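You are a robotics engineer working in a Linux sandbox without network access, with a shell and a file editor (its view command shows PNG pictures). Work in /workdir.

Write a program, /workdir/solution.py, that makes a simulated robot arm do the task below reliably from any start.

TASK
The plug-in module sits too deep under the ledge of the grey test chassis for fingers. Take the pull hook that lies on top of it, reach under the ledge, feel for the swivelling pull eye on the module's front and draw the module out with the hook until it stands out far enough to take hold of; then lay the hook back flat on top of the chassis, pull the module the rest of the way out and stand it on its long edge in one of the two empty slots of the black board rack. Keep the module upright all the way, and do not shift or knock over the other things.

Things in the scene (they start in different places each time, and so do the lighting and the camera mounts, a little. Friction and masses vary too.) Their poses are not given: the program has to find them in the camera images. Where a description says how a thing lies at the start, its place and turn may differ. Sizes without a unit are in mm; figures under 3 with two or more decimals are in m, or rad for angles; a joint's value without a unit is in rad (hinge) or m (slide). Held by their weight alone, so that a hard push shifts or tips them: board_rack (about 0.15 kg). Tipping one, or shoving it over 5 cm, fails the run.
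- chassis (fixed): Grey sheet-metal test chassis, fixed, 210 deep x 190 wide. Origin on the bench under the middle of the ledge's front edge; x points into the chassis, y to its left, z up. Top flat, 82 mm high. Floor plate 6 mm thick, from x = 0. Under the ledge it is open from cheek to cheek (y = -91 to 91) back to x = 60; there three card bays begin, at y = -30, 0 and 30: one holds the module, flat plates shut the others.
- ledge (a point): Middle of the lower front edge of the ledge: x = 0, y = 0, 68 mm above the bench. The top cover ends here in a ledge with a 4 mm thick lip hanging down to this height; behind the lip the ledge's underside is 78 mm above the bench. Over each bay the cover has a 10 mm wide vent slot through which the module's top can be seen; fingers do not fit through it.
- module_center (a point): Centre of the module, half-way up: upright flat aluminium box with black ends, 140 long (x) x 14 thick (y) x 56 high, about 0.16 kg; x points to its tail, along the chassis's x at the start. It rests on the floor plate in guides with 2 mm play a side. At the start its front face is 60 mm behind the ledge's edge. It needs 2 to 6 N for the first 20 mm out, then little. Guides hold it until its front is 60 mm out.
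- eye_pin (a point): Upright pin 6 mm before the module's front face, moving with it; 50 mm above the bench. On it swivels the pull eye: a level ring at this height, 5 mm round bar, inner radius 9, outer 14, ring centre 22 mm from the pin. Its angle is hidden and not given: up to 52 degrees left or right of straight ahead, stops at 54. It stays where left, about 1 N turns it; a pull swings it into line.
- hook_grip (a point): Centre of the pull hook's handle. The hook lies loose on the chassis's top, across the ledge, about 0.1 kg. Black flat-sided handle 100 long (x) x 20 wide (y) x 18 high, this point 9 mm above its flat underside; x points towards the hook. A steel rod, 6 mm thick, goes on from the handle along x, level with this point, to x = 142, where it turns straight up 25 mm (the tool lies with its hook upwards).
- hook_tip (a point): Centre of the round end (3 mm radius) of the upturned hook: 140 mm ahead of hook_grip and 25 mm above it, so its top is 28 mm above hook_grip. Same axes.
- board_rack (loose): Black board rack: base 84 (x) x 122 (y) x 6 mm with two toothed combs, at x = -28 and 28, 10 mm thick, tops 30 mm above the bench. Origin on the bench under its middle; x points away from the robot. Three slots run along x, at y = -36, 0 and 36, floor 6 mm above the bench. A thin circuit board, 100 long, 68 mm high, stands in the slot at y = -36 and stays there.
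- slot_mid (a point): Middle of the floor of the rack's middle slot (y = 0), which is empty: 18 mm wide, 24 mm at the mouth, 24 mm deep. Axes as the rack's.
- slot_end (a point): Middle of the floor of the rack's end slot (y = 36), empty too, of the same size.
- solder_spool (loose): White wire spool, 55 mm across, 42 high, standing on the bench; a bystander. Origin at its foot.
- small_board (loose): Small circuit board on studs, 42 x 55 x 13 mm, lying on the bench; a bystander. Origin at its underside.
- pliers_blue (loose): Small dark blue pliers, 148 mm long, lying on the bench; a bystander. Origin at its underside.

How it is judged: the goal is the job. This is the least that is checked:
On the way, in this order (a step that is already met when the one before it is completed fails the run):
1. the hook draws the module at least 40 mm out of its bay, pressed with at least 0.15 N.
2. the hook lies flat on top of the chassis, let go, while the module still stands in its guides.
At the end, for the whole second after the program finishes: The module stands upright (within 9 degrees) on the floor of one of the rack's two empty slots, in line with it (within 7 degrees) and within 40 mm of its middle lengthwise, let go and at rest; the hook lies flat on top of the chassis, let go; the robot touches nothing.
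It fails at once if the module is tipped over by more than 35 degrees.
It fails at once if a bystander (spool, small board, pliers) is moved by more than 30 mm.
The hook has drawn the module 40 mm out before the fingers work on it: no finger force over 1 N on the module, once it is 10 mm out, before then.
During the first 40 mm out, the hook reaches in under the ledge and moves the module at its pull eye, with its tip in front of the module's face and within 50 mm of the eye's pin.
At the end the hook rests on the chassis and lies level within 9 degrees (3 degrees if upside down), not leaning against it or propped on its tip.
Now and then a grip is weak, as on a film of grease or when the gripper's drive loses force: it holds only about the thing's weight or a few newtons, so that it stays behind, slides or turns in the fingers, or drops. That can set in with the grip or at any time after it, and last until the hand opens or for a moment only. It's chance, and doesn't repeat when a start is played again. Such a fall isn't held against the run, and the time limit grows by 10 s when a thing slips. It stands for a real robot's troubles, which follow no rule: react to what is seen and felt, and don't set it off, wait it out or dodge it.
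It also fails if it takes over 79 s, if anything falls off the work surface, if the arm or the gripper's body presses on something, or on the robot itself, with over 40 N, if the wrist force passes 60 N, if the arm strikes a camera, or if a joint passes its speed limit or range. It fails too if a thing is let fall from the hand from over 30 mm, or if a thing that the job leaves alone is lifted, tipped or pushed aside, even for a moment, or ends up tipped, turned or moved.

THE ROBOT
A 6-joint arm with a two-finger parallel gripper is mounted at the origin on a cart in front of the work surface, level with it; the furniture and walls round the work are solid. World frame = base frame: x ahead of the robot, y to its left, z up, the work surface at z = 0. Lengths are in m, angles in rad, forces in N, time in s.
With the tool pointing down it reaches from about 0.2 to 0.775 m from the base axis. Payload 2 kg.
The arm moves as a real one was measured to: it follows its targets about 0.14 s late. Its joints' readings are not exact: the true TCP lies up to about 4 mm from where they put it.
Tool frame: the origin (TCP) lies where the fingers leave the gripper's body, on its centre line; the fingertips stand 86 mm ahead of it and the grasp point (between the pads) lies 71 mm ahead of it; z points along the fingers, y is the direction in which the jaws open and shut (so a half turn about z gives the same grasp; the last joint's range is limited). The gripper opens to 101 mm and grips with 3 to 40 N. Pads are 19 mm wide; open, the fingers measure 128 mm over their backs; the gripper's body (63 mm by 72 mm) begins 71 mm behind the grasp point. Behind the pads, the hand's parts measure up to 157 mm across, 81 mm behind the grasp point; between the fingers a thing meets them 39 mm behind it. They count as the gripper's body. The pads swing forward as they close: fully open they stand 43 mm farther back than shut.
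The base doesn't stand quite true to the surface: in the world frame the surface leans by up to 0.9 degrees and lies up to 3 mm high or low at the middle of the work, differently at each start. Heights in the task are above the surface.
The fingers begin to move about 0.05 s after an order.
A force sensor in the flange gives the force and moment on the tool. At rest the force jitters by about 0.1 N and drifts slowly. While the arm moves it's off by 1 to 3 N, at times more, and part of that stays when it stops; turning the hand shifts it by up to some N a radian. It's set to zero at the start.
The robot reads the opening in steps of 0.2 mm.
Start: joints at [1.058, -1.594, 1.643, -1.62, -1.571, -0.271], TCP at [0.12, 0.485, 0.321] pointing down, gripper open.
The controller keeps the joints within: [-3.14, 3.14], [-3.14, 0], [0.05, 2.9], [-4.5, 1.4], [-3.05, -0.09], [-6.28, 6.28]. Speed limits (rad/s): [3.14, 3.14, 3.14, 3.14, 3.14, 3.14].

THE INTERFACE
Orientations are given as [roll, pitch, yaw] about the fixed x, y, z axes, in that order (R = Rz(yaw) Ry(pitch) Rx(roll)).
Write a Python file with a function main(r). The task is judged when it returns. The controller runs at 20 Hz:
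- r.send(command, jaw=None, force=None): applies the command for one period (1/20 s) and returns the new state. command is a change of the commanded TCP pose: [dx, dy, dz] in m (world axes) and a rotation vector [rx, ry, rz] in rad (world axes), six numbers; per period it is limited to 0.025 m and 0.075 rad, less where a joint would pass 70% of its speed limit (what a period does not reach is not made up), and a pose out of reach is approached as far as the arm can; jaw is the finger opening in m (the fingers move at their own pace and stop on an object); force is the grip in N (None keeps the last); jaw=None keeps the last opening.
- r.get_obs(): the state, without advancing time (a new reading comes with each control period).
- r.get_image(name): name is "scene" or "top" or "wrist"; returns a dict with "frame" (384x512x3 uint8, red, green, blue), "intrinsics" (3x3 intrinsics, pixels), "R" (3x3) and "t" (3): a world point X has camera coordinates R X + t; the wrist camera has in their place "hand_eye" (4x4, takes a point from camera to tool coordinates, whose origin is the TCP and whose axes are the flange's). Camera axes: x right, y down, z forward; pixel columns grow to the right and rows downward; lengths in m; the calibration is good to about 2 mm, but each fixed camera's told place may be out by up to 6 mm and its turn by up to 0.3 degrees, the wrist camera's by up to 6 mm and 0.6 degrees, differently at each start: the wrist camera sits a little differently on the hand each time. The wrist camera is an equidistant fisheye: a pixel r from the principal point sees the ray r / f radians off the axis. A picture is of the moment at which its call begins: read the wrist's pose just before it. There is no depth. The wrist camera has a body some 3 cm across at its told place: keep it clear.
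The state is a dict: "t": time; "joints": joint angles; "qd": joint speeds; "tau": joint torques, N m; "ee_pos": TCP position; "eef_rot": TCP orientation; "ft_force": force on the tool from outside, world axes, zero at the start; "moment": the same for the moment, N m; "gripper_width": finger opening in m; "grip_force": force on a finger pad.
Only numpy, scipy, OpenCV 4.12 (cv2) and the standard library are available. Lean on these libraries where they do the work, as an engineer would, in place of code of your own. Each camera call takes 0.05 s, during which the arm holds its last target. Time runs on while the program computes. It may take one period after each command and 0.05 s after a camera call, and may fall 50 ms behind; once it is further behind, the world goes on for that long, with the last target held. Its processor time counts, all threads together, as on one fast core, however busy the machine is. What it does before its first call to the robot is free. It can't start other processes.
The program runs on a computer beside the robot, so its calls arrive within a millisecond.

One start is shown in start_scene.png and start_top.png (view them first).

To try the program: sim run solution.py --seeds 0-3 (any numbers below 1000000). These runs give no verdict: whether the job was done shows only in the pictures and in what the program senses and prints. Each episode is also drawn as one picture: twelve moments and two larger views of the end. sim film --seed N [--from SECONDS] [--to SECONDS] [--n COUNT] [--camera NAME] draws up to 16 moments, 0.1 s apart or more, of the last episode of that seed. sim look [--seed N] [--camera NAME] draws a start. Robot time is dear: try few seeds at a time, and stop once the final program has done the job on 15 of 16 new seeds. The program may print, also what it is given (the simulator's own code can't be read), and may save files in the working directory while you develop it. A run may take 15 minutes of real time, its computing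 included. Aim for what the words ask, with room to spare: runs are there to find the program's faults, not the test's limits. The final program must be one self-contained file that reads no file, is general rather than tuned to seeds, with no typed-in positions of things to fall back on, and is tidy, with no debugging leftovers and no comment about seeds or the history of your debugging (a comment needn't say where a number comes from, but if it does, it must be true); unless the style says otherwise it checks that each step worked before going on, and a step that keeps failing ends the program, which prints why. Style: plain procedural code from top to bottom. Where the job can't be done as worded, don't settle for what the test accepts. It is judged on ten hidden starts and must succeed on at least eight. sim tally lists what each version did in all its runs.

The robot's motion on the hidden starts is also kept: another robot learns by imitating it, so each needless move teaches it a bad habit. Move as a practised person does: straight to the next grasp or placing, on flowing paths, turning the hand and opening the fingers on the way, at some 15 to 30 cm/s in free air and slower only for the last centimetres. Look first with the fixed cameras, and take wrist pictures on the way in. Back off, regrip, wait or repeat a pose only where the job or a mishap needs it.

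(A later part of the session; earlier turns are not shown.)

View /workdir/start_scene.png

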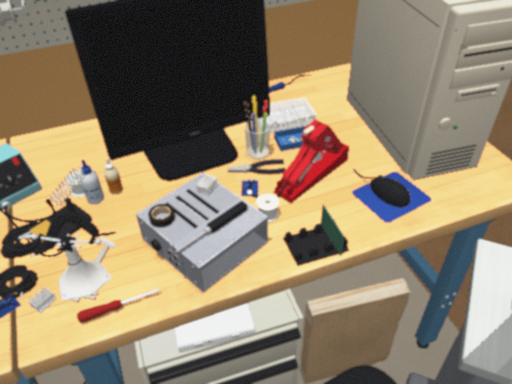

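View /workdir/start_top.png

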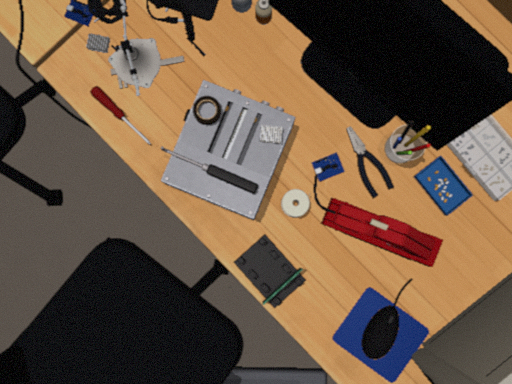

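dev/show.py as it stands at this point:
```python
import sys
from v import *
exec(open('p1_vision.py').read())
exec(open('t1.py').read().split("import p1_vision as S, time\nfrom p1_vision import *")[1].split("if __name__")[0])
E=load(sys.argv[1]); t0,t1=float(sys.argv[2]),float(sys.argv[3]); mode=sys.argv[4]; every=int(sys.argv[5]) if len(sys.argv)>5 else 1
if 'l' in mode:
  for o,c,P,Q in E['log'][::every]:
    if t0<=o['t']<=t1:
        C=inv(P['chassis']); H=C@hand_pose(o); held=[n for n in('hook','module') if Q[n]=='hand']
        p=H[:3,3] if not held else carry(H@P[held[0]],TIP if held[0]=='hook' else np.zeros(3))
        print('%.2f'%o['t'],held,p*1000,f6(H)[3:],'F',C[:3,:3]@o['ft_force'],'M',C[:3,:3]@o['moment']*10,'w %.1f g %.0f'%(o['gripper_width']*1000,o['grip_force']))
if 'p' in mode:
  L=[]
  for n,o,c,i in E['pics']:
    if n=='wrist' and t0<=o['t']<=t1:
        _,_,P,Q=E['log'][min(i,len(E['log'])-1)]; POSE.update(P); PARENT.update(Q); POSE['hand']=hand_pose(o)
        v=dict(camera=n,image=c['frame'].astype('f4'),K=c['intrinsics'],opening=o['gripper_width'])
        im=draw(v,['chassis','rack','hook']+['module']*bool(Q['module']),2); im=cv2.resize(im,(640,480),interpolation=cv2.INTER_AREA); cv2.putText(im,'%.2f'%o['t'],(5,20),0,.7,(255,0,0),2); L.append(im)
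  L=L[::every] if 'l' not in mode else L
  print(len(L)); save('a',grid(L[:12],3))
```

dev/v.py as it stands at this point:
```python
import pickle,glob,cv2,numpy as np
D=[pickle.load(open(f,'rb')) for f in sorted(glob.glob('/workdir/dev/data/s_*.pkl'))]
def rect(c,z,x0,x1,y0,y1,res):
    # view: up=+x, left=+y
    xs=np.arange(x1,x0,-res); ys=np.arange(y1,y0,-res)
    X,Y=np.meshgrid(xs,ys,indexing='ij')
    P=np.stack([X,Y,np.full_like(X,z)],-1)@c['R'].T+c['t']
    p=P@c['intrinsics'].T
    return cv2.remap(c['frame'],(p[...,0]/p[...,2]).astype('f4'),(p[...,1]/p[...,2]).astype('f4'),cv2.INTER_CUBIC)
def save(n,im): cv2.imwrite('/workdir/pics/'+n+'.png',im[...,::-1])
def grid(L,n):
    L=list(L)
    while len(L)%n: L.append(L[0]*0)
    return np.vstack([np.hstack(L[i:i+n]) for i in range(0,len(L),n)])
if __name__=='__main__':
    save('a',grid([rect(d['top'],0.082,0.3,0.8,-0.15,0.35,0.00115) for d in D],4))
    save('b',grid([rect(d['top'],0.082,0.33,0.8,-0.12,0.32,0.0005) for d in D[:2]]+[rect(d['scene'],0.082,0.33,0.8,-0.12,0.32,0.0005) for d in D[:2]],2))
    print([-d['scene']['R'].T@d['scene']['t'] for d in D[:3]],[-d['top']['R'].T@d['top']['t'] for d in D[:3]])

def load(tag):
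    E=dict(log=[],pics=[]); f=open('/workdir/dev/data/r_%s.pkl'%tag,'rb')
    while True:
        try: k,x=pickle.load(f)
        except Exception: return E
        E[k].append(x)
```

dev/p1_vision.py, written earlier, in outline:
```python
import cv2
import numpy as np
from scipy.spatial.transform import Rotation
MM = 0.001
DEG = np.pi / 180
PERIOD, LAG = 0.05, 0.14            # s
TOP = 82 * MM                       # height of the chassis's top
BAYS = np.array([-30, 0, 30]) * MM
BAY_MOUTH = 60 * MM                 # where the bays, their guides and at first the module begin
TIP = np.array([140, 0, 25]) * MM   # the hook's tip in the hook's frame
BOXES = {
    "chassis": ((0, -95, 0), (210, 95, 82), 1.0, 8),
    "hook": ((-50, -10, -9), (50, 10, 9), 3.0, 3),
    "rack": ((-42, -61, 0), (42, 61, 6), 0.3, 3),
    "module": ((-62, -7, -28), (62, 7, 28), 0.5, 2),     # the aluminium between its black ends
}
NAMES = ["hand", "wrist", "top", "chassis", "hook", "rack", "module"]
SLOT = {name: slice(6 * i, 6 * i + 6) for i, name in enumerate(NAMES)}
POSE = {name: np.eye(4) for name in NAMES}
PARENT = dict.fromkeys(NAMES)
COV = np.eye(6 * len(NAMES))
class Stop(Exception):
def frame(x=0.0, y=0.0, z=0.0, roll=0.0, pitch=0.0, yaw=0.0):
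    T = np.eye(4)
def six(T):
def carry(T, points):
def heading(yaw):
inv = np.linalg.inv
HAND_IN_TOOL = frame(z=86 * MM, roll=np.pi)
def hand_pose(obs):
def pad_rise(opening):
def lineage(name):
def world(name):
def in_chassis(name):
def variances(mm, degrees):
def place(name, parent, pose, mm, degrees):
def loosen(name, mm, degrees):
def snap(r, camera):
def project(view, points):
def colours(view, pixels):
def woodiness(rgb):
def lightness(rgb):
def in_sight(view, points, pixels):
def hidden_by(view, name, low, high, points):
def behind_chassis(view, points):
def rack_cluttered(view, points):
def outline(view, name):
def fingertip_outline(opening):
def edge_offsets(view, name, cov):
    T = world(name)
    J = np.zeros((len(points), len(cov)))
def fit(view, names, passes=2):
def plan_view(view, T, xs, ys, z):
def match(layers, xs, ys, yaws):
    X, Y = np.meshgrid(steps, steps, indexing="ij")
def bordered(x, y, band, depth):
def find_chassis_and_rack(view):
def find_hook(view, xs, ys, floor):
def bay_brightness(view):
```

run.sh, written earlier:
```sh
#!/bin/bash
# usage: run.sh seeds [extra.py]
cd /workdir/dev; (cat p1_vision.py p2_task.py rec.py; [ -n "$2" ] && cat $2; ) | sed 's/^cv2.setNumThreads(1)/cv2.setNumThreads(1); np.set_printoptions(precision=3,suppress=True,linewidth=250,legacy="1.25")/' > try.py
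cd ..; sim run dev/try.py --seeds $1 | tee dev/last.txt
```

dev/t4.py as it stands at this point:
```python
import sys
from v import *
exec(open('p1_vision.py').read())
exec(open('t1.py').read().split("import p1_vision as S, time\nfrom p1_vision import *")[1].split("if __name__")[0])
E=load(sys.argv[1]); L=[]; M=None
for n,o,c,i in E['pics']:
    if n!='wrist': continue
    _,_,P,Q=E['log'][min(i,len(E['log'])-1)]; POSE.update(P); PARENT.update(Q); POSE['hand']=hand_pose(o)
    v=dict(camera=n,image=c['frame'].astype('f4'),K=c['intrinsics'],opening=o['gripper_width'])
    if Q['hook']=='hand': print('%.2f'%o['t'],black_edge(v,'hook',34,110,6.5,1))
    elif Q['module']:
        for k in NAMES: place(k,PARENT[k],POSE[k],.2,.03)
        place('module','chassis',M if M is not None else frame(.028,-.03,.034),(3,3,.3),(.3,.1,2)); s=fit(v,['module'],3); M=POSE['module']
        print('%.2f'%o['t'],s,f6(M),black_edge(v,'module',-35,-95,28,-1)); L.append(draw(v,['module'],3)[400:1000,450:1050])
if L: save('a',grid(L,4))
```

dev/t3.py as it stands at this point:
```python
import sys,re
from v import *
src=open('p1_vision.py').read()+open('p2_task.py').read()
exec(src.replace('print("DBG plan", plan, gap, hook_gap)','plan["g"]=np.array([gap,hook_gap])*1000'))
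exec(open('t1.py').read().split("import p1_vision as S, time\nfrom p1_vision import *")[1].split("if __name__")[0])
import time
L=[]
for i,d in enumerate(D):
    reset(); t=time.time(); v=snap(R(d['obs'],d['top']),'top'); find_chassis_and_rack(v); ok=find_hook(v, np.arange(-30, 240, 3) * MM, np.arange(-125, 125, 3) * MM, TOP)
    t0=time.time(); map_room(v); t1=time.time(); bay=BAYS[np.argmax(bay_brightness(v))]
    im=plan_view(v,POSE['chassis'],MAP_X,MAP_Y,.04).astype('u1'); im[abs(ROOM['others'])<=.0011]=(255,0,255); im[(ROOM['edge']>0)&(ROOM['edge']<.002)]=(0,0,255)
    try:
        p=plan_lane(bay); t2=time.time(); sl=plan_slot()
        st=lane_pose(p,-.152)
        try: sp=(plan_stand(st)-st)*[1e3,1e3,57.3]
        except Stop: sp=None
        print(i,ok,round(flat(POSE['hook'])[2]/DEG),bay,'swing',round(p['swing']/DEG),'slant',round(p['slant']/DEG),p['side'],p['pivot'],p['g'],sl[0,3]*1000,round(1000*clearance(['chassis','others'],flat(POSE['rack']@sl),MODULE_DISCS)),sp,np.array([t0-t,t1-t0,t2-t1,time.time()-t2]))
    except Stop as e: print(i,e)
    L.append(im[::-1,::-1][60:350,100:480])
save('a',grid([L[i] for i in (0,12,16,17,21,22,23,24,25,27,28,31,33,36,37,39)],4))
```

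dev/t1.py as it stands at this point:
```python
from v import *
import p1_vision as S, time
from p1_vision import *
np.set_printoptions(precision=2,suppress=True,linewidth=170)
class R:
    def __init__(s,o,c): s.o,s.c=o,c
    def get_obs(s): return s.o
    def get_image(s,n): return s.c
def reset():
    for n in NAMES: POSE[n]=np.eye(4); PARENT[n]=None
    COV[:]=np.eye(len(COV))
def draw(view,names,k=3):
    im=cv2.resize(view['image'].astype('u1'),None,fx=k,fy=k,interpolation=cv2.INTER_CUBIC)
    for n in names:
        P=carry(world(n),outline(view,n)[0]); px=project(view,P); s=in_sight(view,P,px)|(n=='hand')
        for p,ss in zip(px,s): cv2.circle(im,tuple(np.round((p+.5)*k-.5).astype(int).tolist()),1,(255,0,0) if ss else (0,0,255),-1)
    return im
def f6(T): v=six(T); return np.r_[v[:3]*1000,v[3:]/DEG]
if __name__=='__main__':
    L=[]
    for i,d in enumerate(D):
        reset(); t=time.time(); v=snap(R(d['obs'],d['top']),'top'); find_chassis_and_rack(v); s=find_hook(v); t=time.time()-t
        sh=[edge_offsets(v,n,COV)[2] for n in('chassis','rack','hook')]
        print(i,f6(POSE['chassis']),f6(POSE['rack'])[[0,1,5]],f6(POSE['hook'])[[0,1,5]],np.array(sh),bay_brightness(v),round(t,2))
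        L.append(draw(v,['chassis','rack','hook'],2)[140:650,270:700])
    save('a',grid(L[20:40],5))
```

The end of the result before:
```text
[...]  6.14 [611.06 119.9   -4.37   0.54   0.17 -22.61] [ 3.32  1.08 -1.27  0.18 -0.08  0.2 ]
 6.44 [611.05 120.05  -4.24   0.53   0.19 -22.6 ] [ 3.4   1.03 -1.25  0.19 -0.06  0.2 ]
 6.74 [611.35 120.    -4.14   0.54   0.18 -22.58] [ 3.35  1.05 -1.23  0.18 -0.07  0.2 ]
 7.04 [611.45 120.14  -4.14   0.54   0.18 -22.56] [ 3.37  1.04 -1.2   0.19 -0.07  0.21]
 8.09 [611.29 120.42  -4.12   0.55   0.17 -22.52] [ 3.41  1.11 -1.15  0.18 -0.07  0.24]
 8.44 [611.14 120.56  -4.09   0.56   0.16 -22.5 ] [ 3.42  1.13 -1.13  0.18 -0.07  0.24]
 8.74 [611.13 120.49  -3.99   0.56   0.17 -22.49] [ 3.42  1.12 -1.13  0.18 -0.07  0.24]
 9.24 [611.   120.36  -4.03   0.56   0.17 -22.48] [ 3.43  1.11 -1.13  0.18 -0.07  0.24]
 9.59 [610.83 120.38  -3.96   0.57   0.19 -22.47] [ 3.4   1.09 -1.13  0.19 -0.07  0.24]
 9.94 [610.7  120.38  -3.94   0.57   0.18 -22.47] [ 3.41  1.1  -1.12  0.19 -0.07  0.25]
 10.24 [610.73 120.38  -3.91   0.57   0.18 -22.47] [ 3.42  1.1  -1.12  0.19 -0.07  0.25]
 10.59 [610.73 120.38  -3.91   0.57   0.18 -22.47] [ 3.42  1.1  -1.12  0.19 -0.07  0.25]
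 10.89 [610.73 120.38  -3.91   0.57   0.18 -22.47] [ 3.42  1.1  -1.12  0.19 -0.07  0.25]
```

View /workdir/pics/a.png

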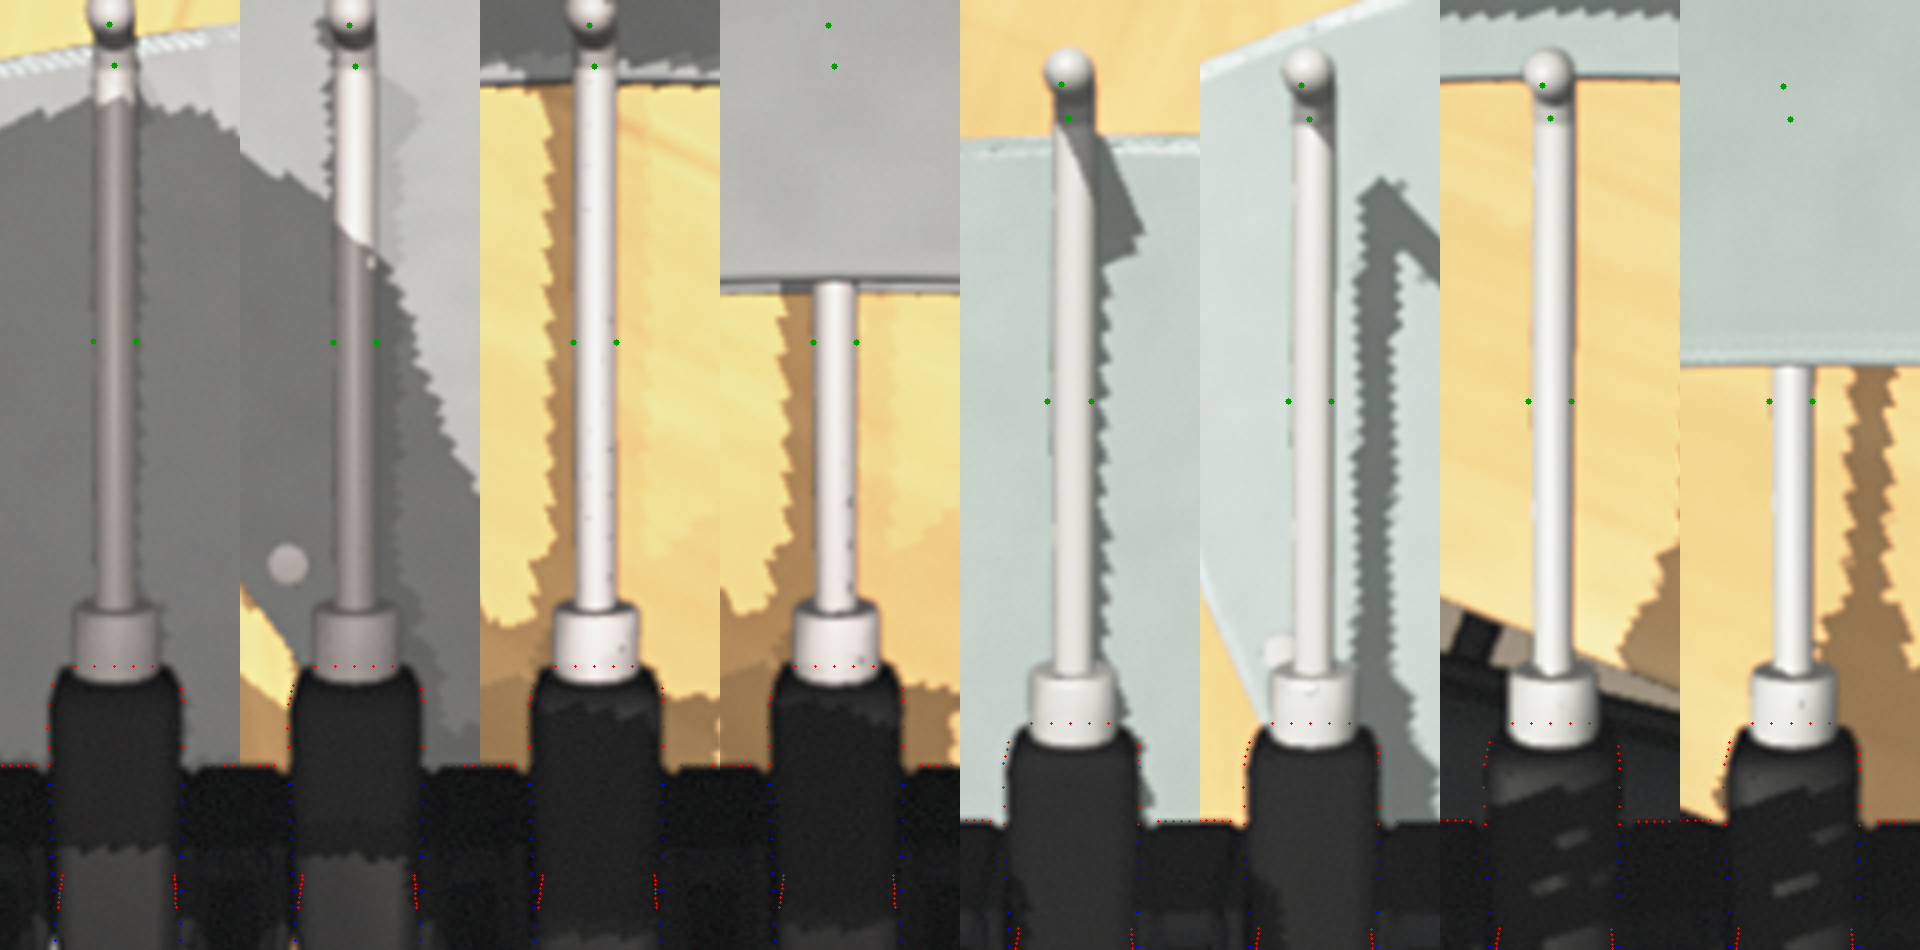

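```bash
cd /workdir/dev; python3 show.py crash5 4.5 7.6 l 1 | cut -c1-170
```

```text
4.52 ['hook'] [ 70.59  89.07 120.35] [-0.05  0.05 80.88] F [ 1.35  0.37 -1.17] M [ 0.54 -1.28  0.19] w 18.3 g 36
4.57 ['hook'] [ 70.53  88.94 122.24] [-0.04  0.05 80.76] F [ 1.78  0.43 -1.65] M [ 0.48 -1.46  0.23] w 18.3 g 36
4.62 ['hook'] [ 70.45  88.51 124.66] [-0.03  0.05 80.28] F [ 2.45  1.25 -1.55] M [ 0.87 -2.28  0.18] w 18.3 g 36
4.67 ['hook'] [ 70.21  87.57 127.09] [-0.03  0.04 79.23] F [ 2.83  1.05 -1.49] M [ 0.75 -2.37  0.22] w 18.3 g 36
4.72 ['hook'] [ 69.82  86.08 129.11] [-0.05  0.03 77.64] F [ 2.15  0.97 -1.16] M [ 0.85 -2.43  0.12] w 18.3 g 36
4.77 ['hook'] [ 69.14  84.02 130.37] [-0.05  0.03 75.6 ] F [ 1.48  0.17 -1.32] M [ 0.46 -2.14  0.31] w 18.3 g 36
4.87 ['hook'] [ 67.6   79.07 131.38] [-0.04  0.03 71.36] F [ 0.95  0.77 -1.61] M [ 0.71 -1.5   0.06] w 18.3 g 36
4.92 ['hook'] [ 66.97  76.46 131.58] [-0.05  0.03 69.25] F [ 2.38  1.12 -2.11] M [ 0.79 -2.74 -0.13] w 18.3 g 36
4.97 ['hook'] [ 65.94  72.79 131.6 ] [-0.05  0.04 66.46] F [ 1.92  1.57 -1.93] M [ 1.09 -2.61 -0.15] w 18.3 g 36
5.02 ['hook'] [ 64.48  68.25 131.63] [-0.05  0.05 63.24] F [ 2.58  1.71 -2.32] M [ 0.82 -2.   -0.16] w 18.3 g 36
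5.07 ['hook'] [ 62.76  63.35 131.7 ] [-0.06  0.06 59.99] F [ 2.34  1.4  -1.3 ] M [ 0.34 -1.5   0.02] w 18.3 g 36
5.12 ['hook'] [ 60.98  58.37 131.76] [-0.07  0.07 56.89] F [ 3.09  1.56 -0.75] M [ 0.48 -1.54 -0.2 ] w 18.3 g 36
5.22 ['hook'] [ 57.63  49.4  131.72] [-0.1   0.09 51.69] F [ 3.83  0.39 -0.66] M [ 0.71 -1.88 -0.28] w 18.3 g 36
5.27 ['hook'] [ 56.24  45.2  131.77] [-0.12  0.08 49.4 ] F [ 4.48  0.91 -1.36] M [ 0.95 -4.02 -0.4 ] w 18.3 g 36
5.32 ['hook'] [ 54.15  39.69 131.73] [-0.12  0.08 46.51] F [ 4.59  0.79 -1.02] M [ 0.42 -3.45 -0.32] w 18.3 g 36
5.37 ['hook'] [ 51.36  33.2  131.71] [-0.11  0.08 43.25] F [ 3.75  0.83 -1.64] M [ 0.47 -2.58 -0.5 ] w 18.3 g 36
5.42 ['hook'] [ 48.23  26.46 131.74] [-0.11  0.08 39.98] F [ 4.9   0.83 -1.76] M [ 0.37 -2.7  -0.7 ] w 18.3 g 36
5.47 ['hook'] [ 45.01  19.79 131.78] [-0.11  0.08 36.86] F [ 4.17  0.8  -2.21] M [ 0.03 -2.61 -0.45] w 18.3 g 36
5.57 ['hook'] [ 38.91   8.2  132.06] [-0.11  0.07 31.65] F [ 5.25 -0.05 -1.83] M [ 0.23 -2.89 -0.68] w 18.3 g 36
5.62 ['hook'] [ 36.28   2.97 132.06] [-0.11  0.06 29.36] F [ 6.06  0.14 -1.99] M [ 0.25 -4.7  -0.72] w 18.3 g 36
5.67 ['hook'] [ 32.63  -3.79 131.99] [-0.1   0.06 26.48] F [ 5.68 -0.4  -1.84] M [ 0.38 -4.27 -0.97] w 18.3 g 36
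5.72 ['hook'] [ 28.03 -11.59 131.95] [-0.1   0.05 23.21] F [ 4.75  1.02 -0.52] M [ 0.13 -3.19 -0.98] w 18.3 g 36
5.77 ['hook'] [ 22.97 -19.52 131.94] [-0.09  0.05 19.94] F [ 4.73  0.12 -0.7 ] M [-0.2  -3.04 -1.09] w 18.3 g 36
5.87 ['hook'] [ 13.78 -32.87 131.84] [-0.15 -0.01 14.54] F [ 5.21 -0.67 -0.59] M [ 0.08 -3.25 -1.33] w 18.3 g 36
5.92 ['hook'] [  9.86 -38.7  131.86] [-0.13 -0.03 12.22] F [ 5.67 -0.76 -0.19] M [-0.14 -4.69 -1.45] w 18.3 g 36
5.97 ['hook'] [  4.83 -45.7  131.57] [-0.11 -0.03  9.46] F [ 5.31 -1.35 -0.26] M [-0.12 -4.16 -1.69] w 18.3 g 36
6.02 ['hook'] [ -0.7  -52.86 130.42] [-0.08 -0.04  6.67] F [ 5.26 -0.77 -1.08] M [-0.57 -2.69 -1.67] w 18.3 g 36
6.07 ['hook'] [ -5.62 -58.86 128.12] [-0.05 -0.04  4.32] F [ 5.82 -1.95  0.02] M [-0.99 -2.62 -1.6 ] w 18.3 g 36
6.12 ['hook'] [ -9.32 -63.26 124.57] [-0.03 -0.05  2.59] F [ 5.45 -0.72 -1.4 ] M [-0.94 -2.73 -1.85] w 18.3 g 36
6.22 ['hook'] [-13.42 -68.   115.32] [-0.06 -0.05  0.79] F [ 5.19 -1.67 -0.79] M [-1.22 -2.86 -1.75] w 18.3 g 36
6.27 ['hook'] [-13.99 -68.87 110.57] [-0.04 -0.07  0.42] F [ 5.19 -0.45 -0.85] M [-0.81 -3.6  -1.61] w 18.3 g 36
6.32 ['hook'] [-14.23 -69.32 103.78] [-0.03 -0.09  0.22] F [ 4.63 -0.94 -0.39] M [-0.52 -3.4  -1.59] w 18.3 g 36
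6.37 ['hook'] [-14.44 -69.61  95.4 ] [-0.02 -0.07  0.12] F [ 6.15 -0.95 -1.34] M [-0.81 -3.9  -1.75] w 18.3 g 36
6.42 ['hook'] [-14.68 -69.81  86.67] [-0.02 -0.03  0.06] F [ 5.82 -0.6  -1.26] M [-0.37 -3.24 -1.64] w 18.3 g 36
6.47 ['hook'] [-14.79 -69.9   78.44] [-0.02 -0.01  0.03] F [ 6.38 -1.84 -1.78] M [-0.82 -3.67 -1.58] w 18.3 g 36
6.57 ['hook'] [-14.87 -70.12  64.74] [-0.03  0.04  0.  ] F [ 5.57 -1.54 -1.82] M [-0.82 -2.68 -1.59] w 18.3 g 36
6.62 ['hook'] [-13.88 -70.07  60.43] [-0.02  0.02  0.  ] F [ 5.23 -0.86 -1.95] M [-0.84 -2.53 -1.65] w 18.3 g 36
6.67 ['hook'] [-11.57 -70.01  56.71] [-0.02  0.03  0.01] F [ 5.96 -0.64 -1.03] M [-0.57 -2.43 -1.85] w 18.3 g 36
6.72 ['hook'] [ -7.56 -70.01  54.31] [-0.02  0.04  0.01] F [ 4.87 -1.75 -0.96] M [-0.92 -3.02 -1.57] w 18.3 g 36
6.77 ['hook'] [ -2.6  -70.01  53.11] [-0.01  0.03  0.  ] F [ 4.82 -1.99 -1.36] M [-0.65 -3.47 -1.57] w 18.3 g 36
6.87 ['hook'] [  6.42 -70.05  52.16] [-0.01 -0.   -0.01] F [ 5.79 -0.81 -3.68] M [-0.96 -6.41 -1.27] w 18.0 g 39
6.92 ['hook'] [ 10.17 -70.01  51.92] [-0.01  0.01 -0.  ] F [ 5.02 -1.18 -1.92] M [-0.74 -2.66 -1.68] w 18.0 g 44
6.97 ['hook'] [ 15.07 -69.99  51.88] [-0.01  0.01  0.  ] F [ 5.04 -0.84 -1.92] M [-0.43 -2.87 -1.63] w 18.0 g 44
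7.02 ['hook'] [ 20.8  -69.96  51.92] [-0.01  0.01  0.  ] F [ 6.06 -1.44 -1.87] M [-1.23 -3.63 -1.36] w 18.0 g 44
7.07 ['hook'] [ 26.59 -69.98  51.95] [-0. -0. -0.] F [ 5.5  -1.57 -1.25] M [-0.96 -4.05 -1.45] w 18.0 g 44
7.17 ['hook'] [ 35.96 -70.19  51.85] [-0.03 -0.08 -0.02] F [ 5.15 -1.47 -0.92] M [-1.09 -4.68 -1.37] w 18.0 g 44
7.22 ['hook'] [ 38.69 -70.17  51.77] [-0.03 -0.06 -0.02] F [ 5.8  -1.75 -1.15] M [-1.03 -4.24 -1.43] w 18.0 g 44
7.27 ['hook'] [ 40.68 -70.16  51.82] [-0.02 -0.05 -0.01] F [ 6.5  -2.06 -1.09] M [-1.29 -4.44 -1.41] w 18.0 g 44
7.32 ['hook'] [ 41.81 -70.09  51.79] [-0.02 -0.04 -0.01] F [ 5.33 -1.6  -1.15] M [-1.39 -4.   -1.26] w 18.0 g 44
7.37 ['hook'] [ 42.34 -69.73  51.77] [-0.02 -0.03 -0.01] F [ 5.69 -1.61 -1.49] M [-1.5  -3.8  -1.41] w 18.0 g 44
7.42 ['hook'] [ 42.62 -68.98  51.79] [-0.02 -0.03 -0.01] F [ 5.24 -1.88 -1.34] M [-1.56 -3.71 -1.43] w 18.0 g 44
7.47 ['hook'] [ 42.67 -67.69  51.78] [-0.02 -0.02 -0.01] F [ 5.78 -1.66 -1.21] M [-1.11 -3.67 -1.51] w 18.0 g 44
7.52 ['hook'] [ 42.67 -66.06  51.81] [-0.01 -0.02 -0.01] F [ 5.63 -1.11 -1.32] M [-0.88 -3.85 -1.65] w 18.0 g 44
7.57 ['hook'] [ 42.6  -64.27  51.83] [-0.01 -0.02 -0.01] F [ 5.93 -1.93 -1.33] M [-1.3  -4.09 -1.65] w 18.0 g 44
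```

```bash
cd /workdir/dev; cat > t7.py <<'E'
import sys
from v import *
exec(open('p1_vision.py').read()+open('p2_task.py').read())
exec(open('t1.py').read().split("import p1_vision as S, time\nfrom p1_vision import *")[1].split("if __name__")[0])
L=[]
E=load(sys.argv[1])
for n,o,c,i in E['pics']:
    _,_,P,Q=E['log'][min(i,len(E['log'])-1)]; POSE.update(P); PARENT.update(Q); POSE['hand']=hand_pose(o)
    if Q['hook']=='hand':
        v=dict(camera=n,image=c['frame'].astype('f4'),K=c['intrinsics'],opening=o['gripper_width'])
        print('%.2f'%o['t'],round(hook_slide(v)*1000,2),round(o['grip_force']),end='; ')
        if any(abs(o['t']-float(x))<.06 for x in sys.argv[2:]): L.append(cv2.resize((255*(c['frame'][:300,215:285]/255)**.6).astype('u1'),None,fx=4,fy=4,interpolation=cv2.INTER_CUBIC))
save('a',np.hstack(L))
E
python3 t7.py crash5 6.12 6.47 6.77 7.07 11.22 12.22 12.57; cd ..; sim film --seed 5 --from 6.5 --to 7.3 --n 9
```

View /workdir/pics/a.png

```text
4.42 0.03 36; 4.77 0.03 36; 5.12 0.07 36; 5.47 0.0 36; 5.77 0.0 36; 6.12 -0.31 36; 6.47 -0.21 36; 6.77 -0.22 36; 7.07 -0.48 44; 8.37 -0.48 44; 8.72 -0.34 44; 9.07 -0.47 44; 9.57 -0.49 44; 9.87 -0.48 44; 10.22 -0.42 44; 10.57 -0.48 44; 10.87 -0.49 44; 11.22 -0.48 44; 11.57 -0.38 44; 11.87 -0.49 44; 12.22 1.16 43; 12.57 0.88 42; picture: /workdir/pics/part_0_5.png
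```

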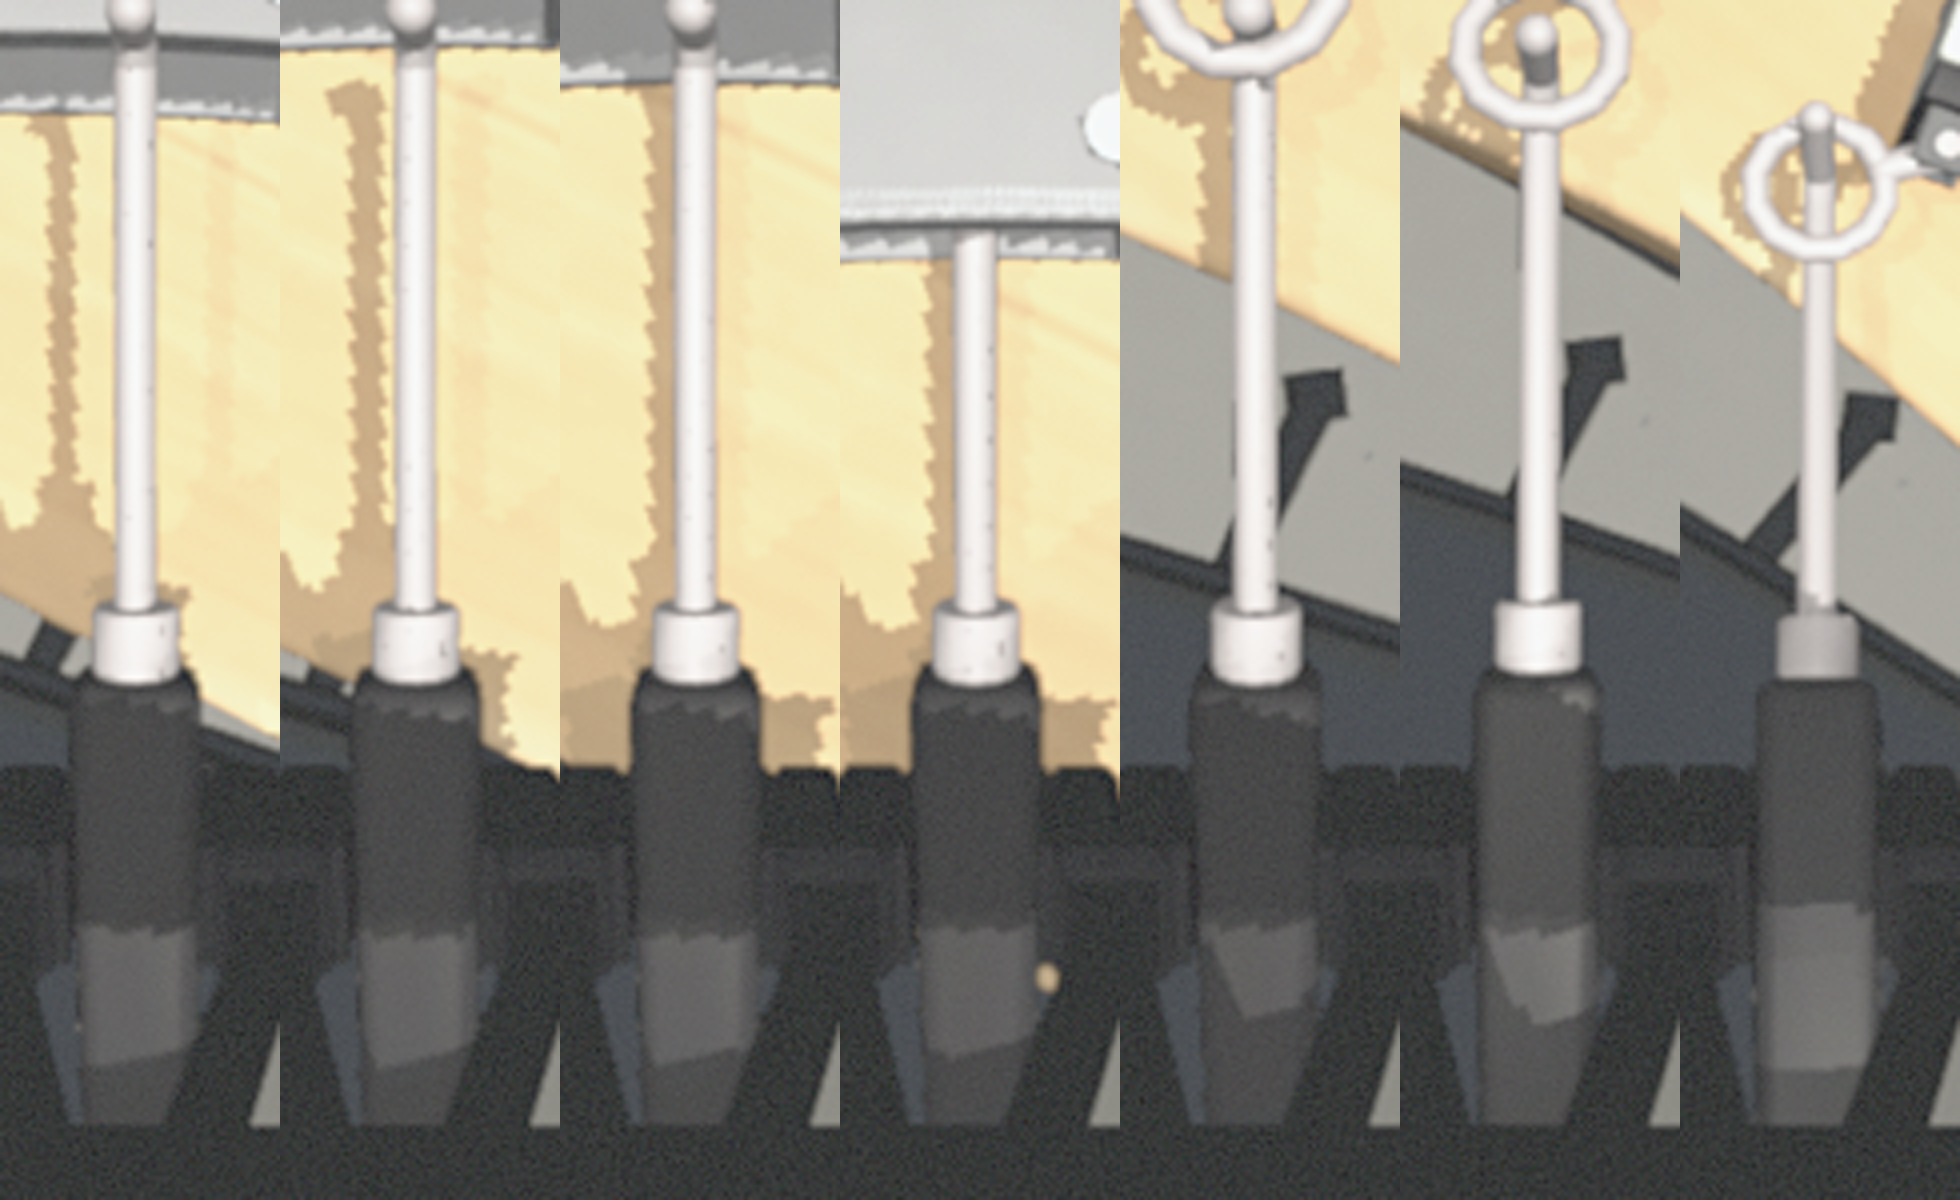

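```bash
cd /workdir/dev; cat > com.py <<'E'
def do_job(r):
    COMMANDED[:] = hand_pose(r.get_obs())
    top = snap(r, "top"); find_chassis_and_rack(top); find_hook(top, np.arange(-30, 240, 3) * MM, np.arange(-125, 125, 3) * MM, TOP)
    reach_for_hook(r); grip(r,"hook")
    move(r,"chassis",[(raised(commanded(),3*MM),.02)]); o=hold(r,2); a=np.mean(WRENCHES[-24:],0)
    sl=hook_slide(snap(r,"wrist"))
    hold(r,1.6,jaw=.03); b=np.mean(WRENCHES[-24:],0); R=COMMANDED[:3,:3]
    F,M=(a-b)[:3]@R,(a-b)[3:]@R
    print(o["grip_force"],F,M*100,"com x in hook frame",-M[1]/F[2]-POSE["hook"][0,3]-sl-.0015)
E
./run.sh 6,7 com.py
```

```text
seed 6: ran (9.47 s, 0.22 s of it while the program computed)
  peaks (forces smoothed over 0.04 s; joint_speed as a share of its limit): {'wrist_N': 5.2, 'joint_speed': 0.21}
  printed:
    REC 5776
    36.01065695285797 [-0.153  0.02  -1.17 ] [ 0.318 -1.735 -0.461] com x in hook frame 0.009728655941198885
seed 7: ran (9.42 s, 0.17 s of it while the program computed)
  peaks (forces smoothed over 0.04 s; joint_speed as a share of its limit): {'wrist_N': 4.94, 'joint_speed': 0.19}
  printed:
    REC 14497
    36.19670927524567 [-0.031  0.345 -1.628] [ 0.695 -1.607  0.407] com x in hook frame 0.013784189728826331
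seed 6 drawn, picture: /workdir/pics/film_56_6.png
seed 7 drawn, picture: /workdir/pics/film_56_7.png
2 run
```

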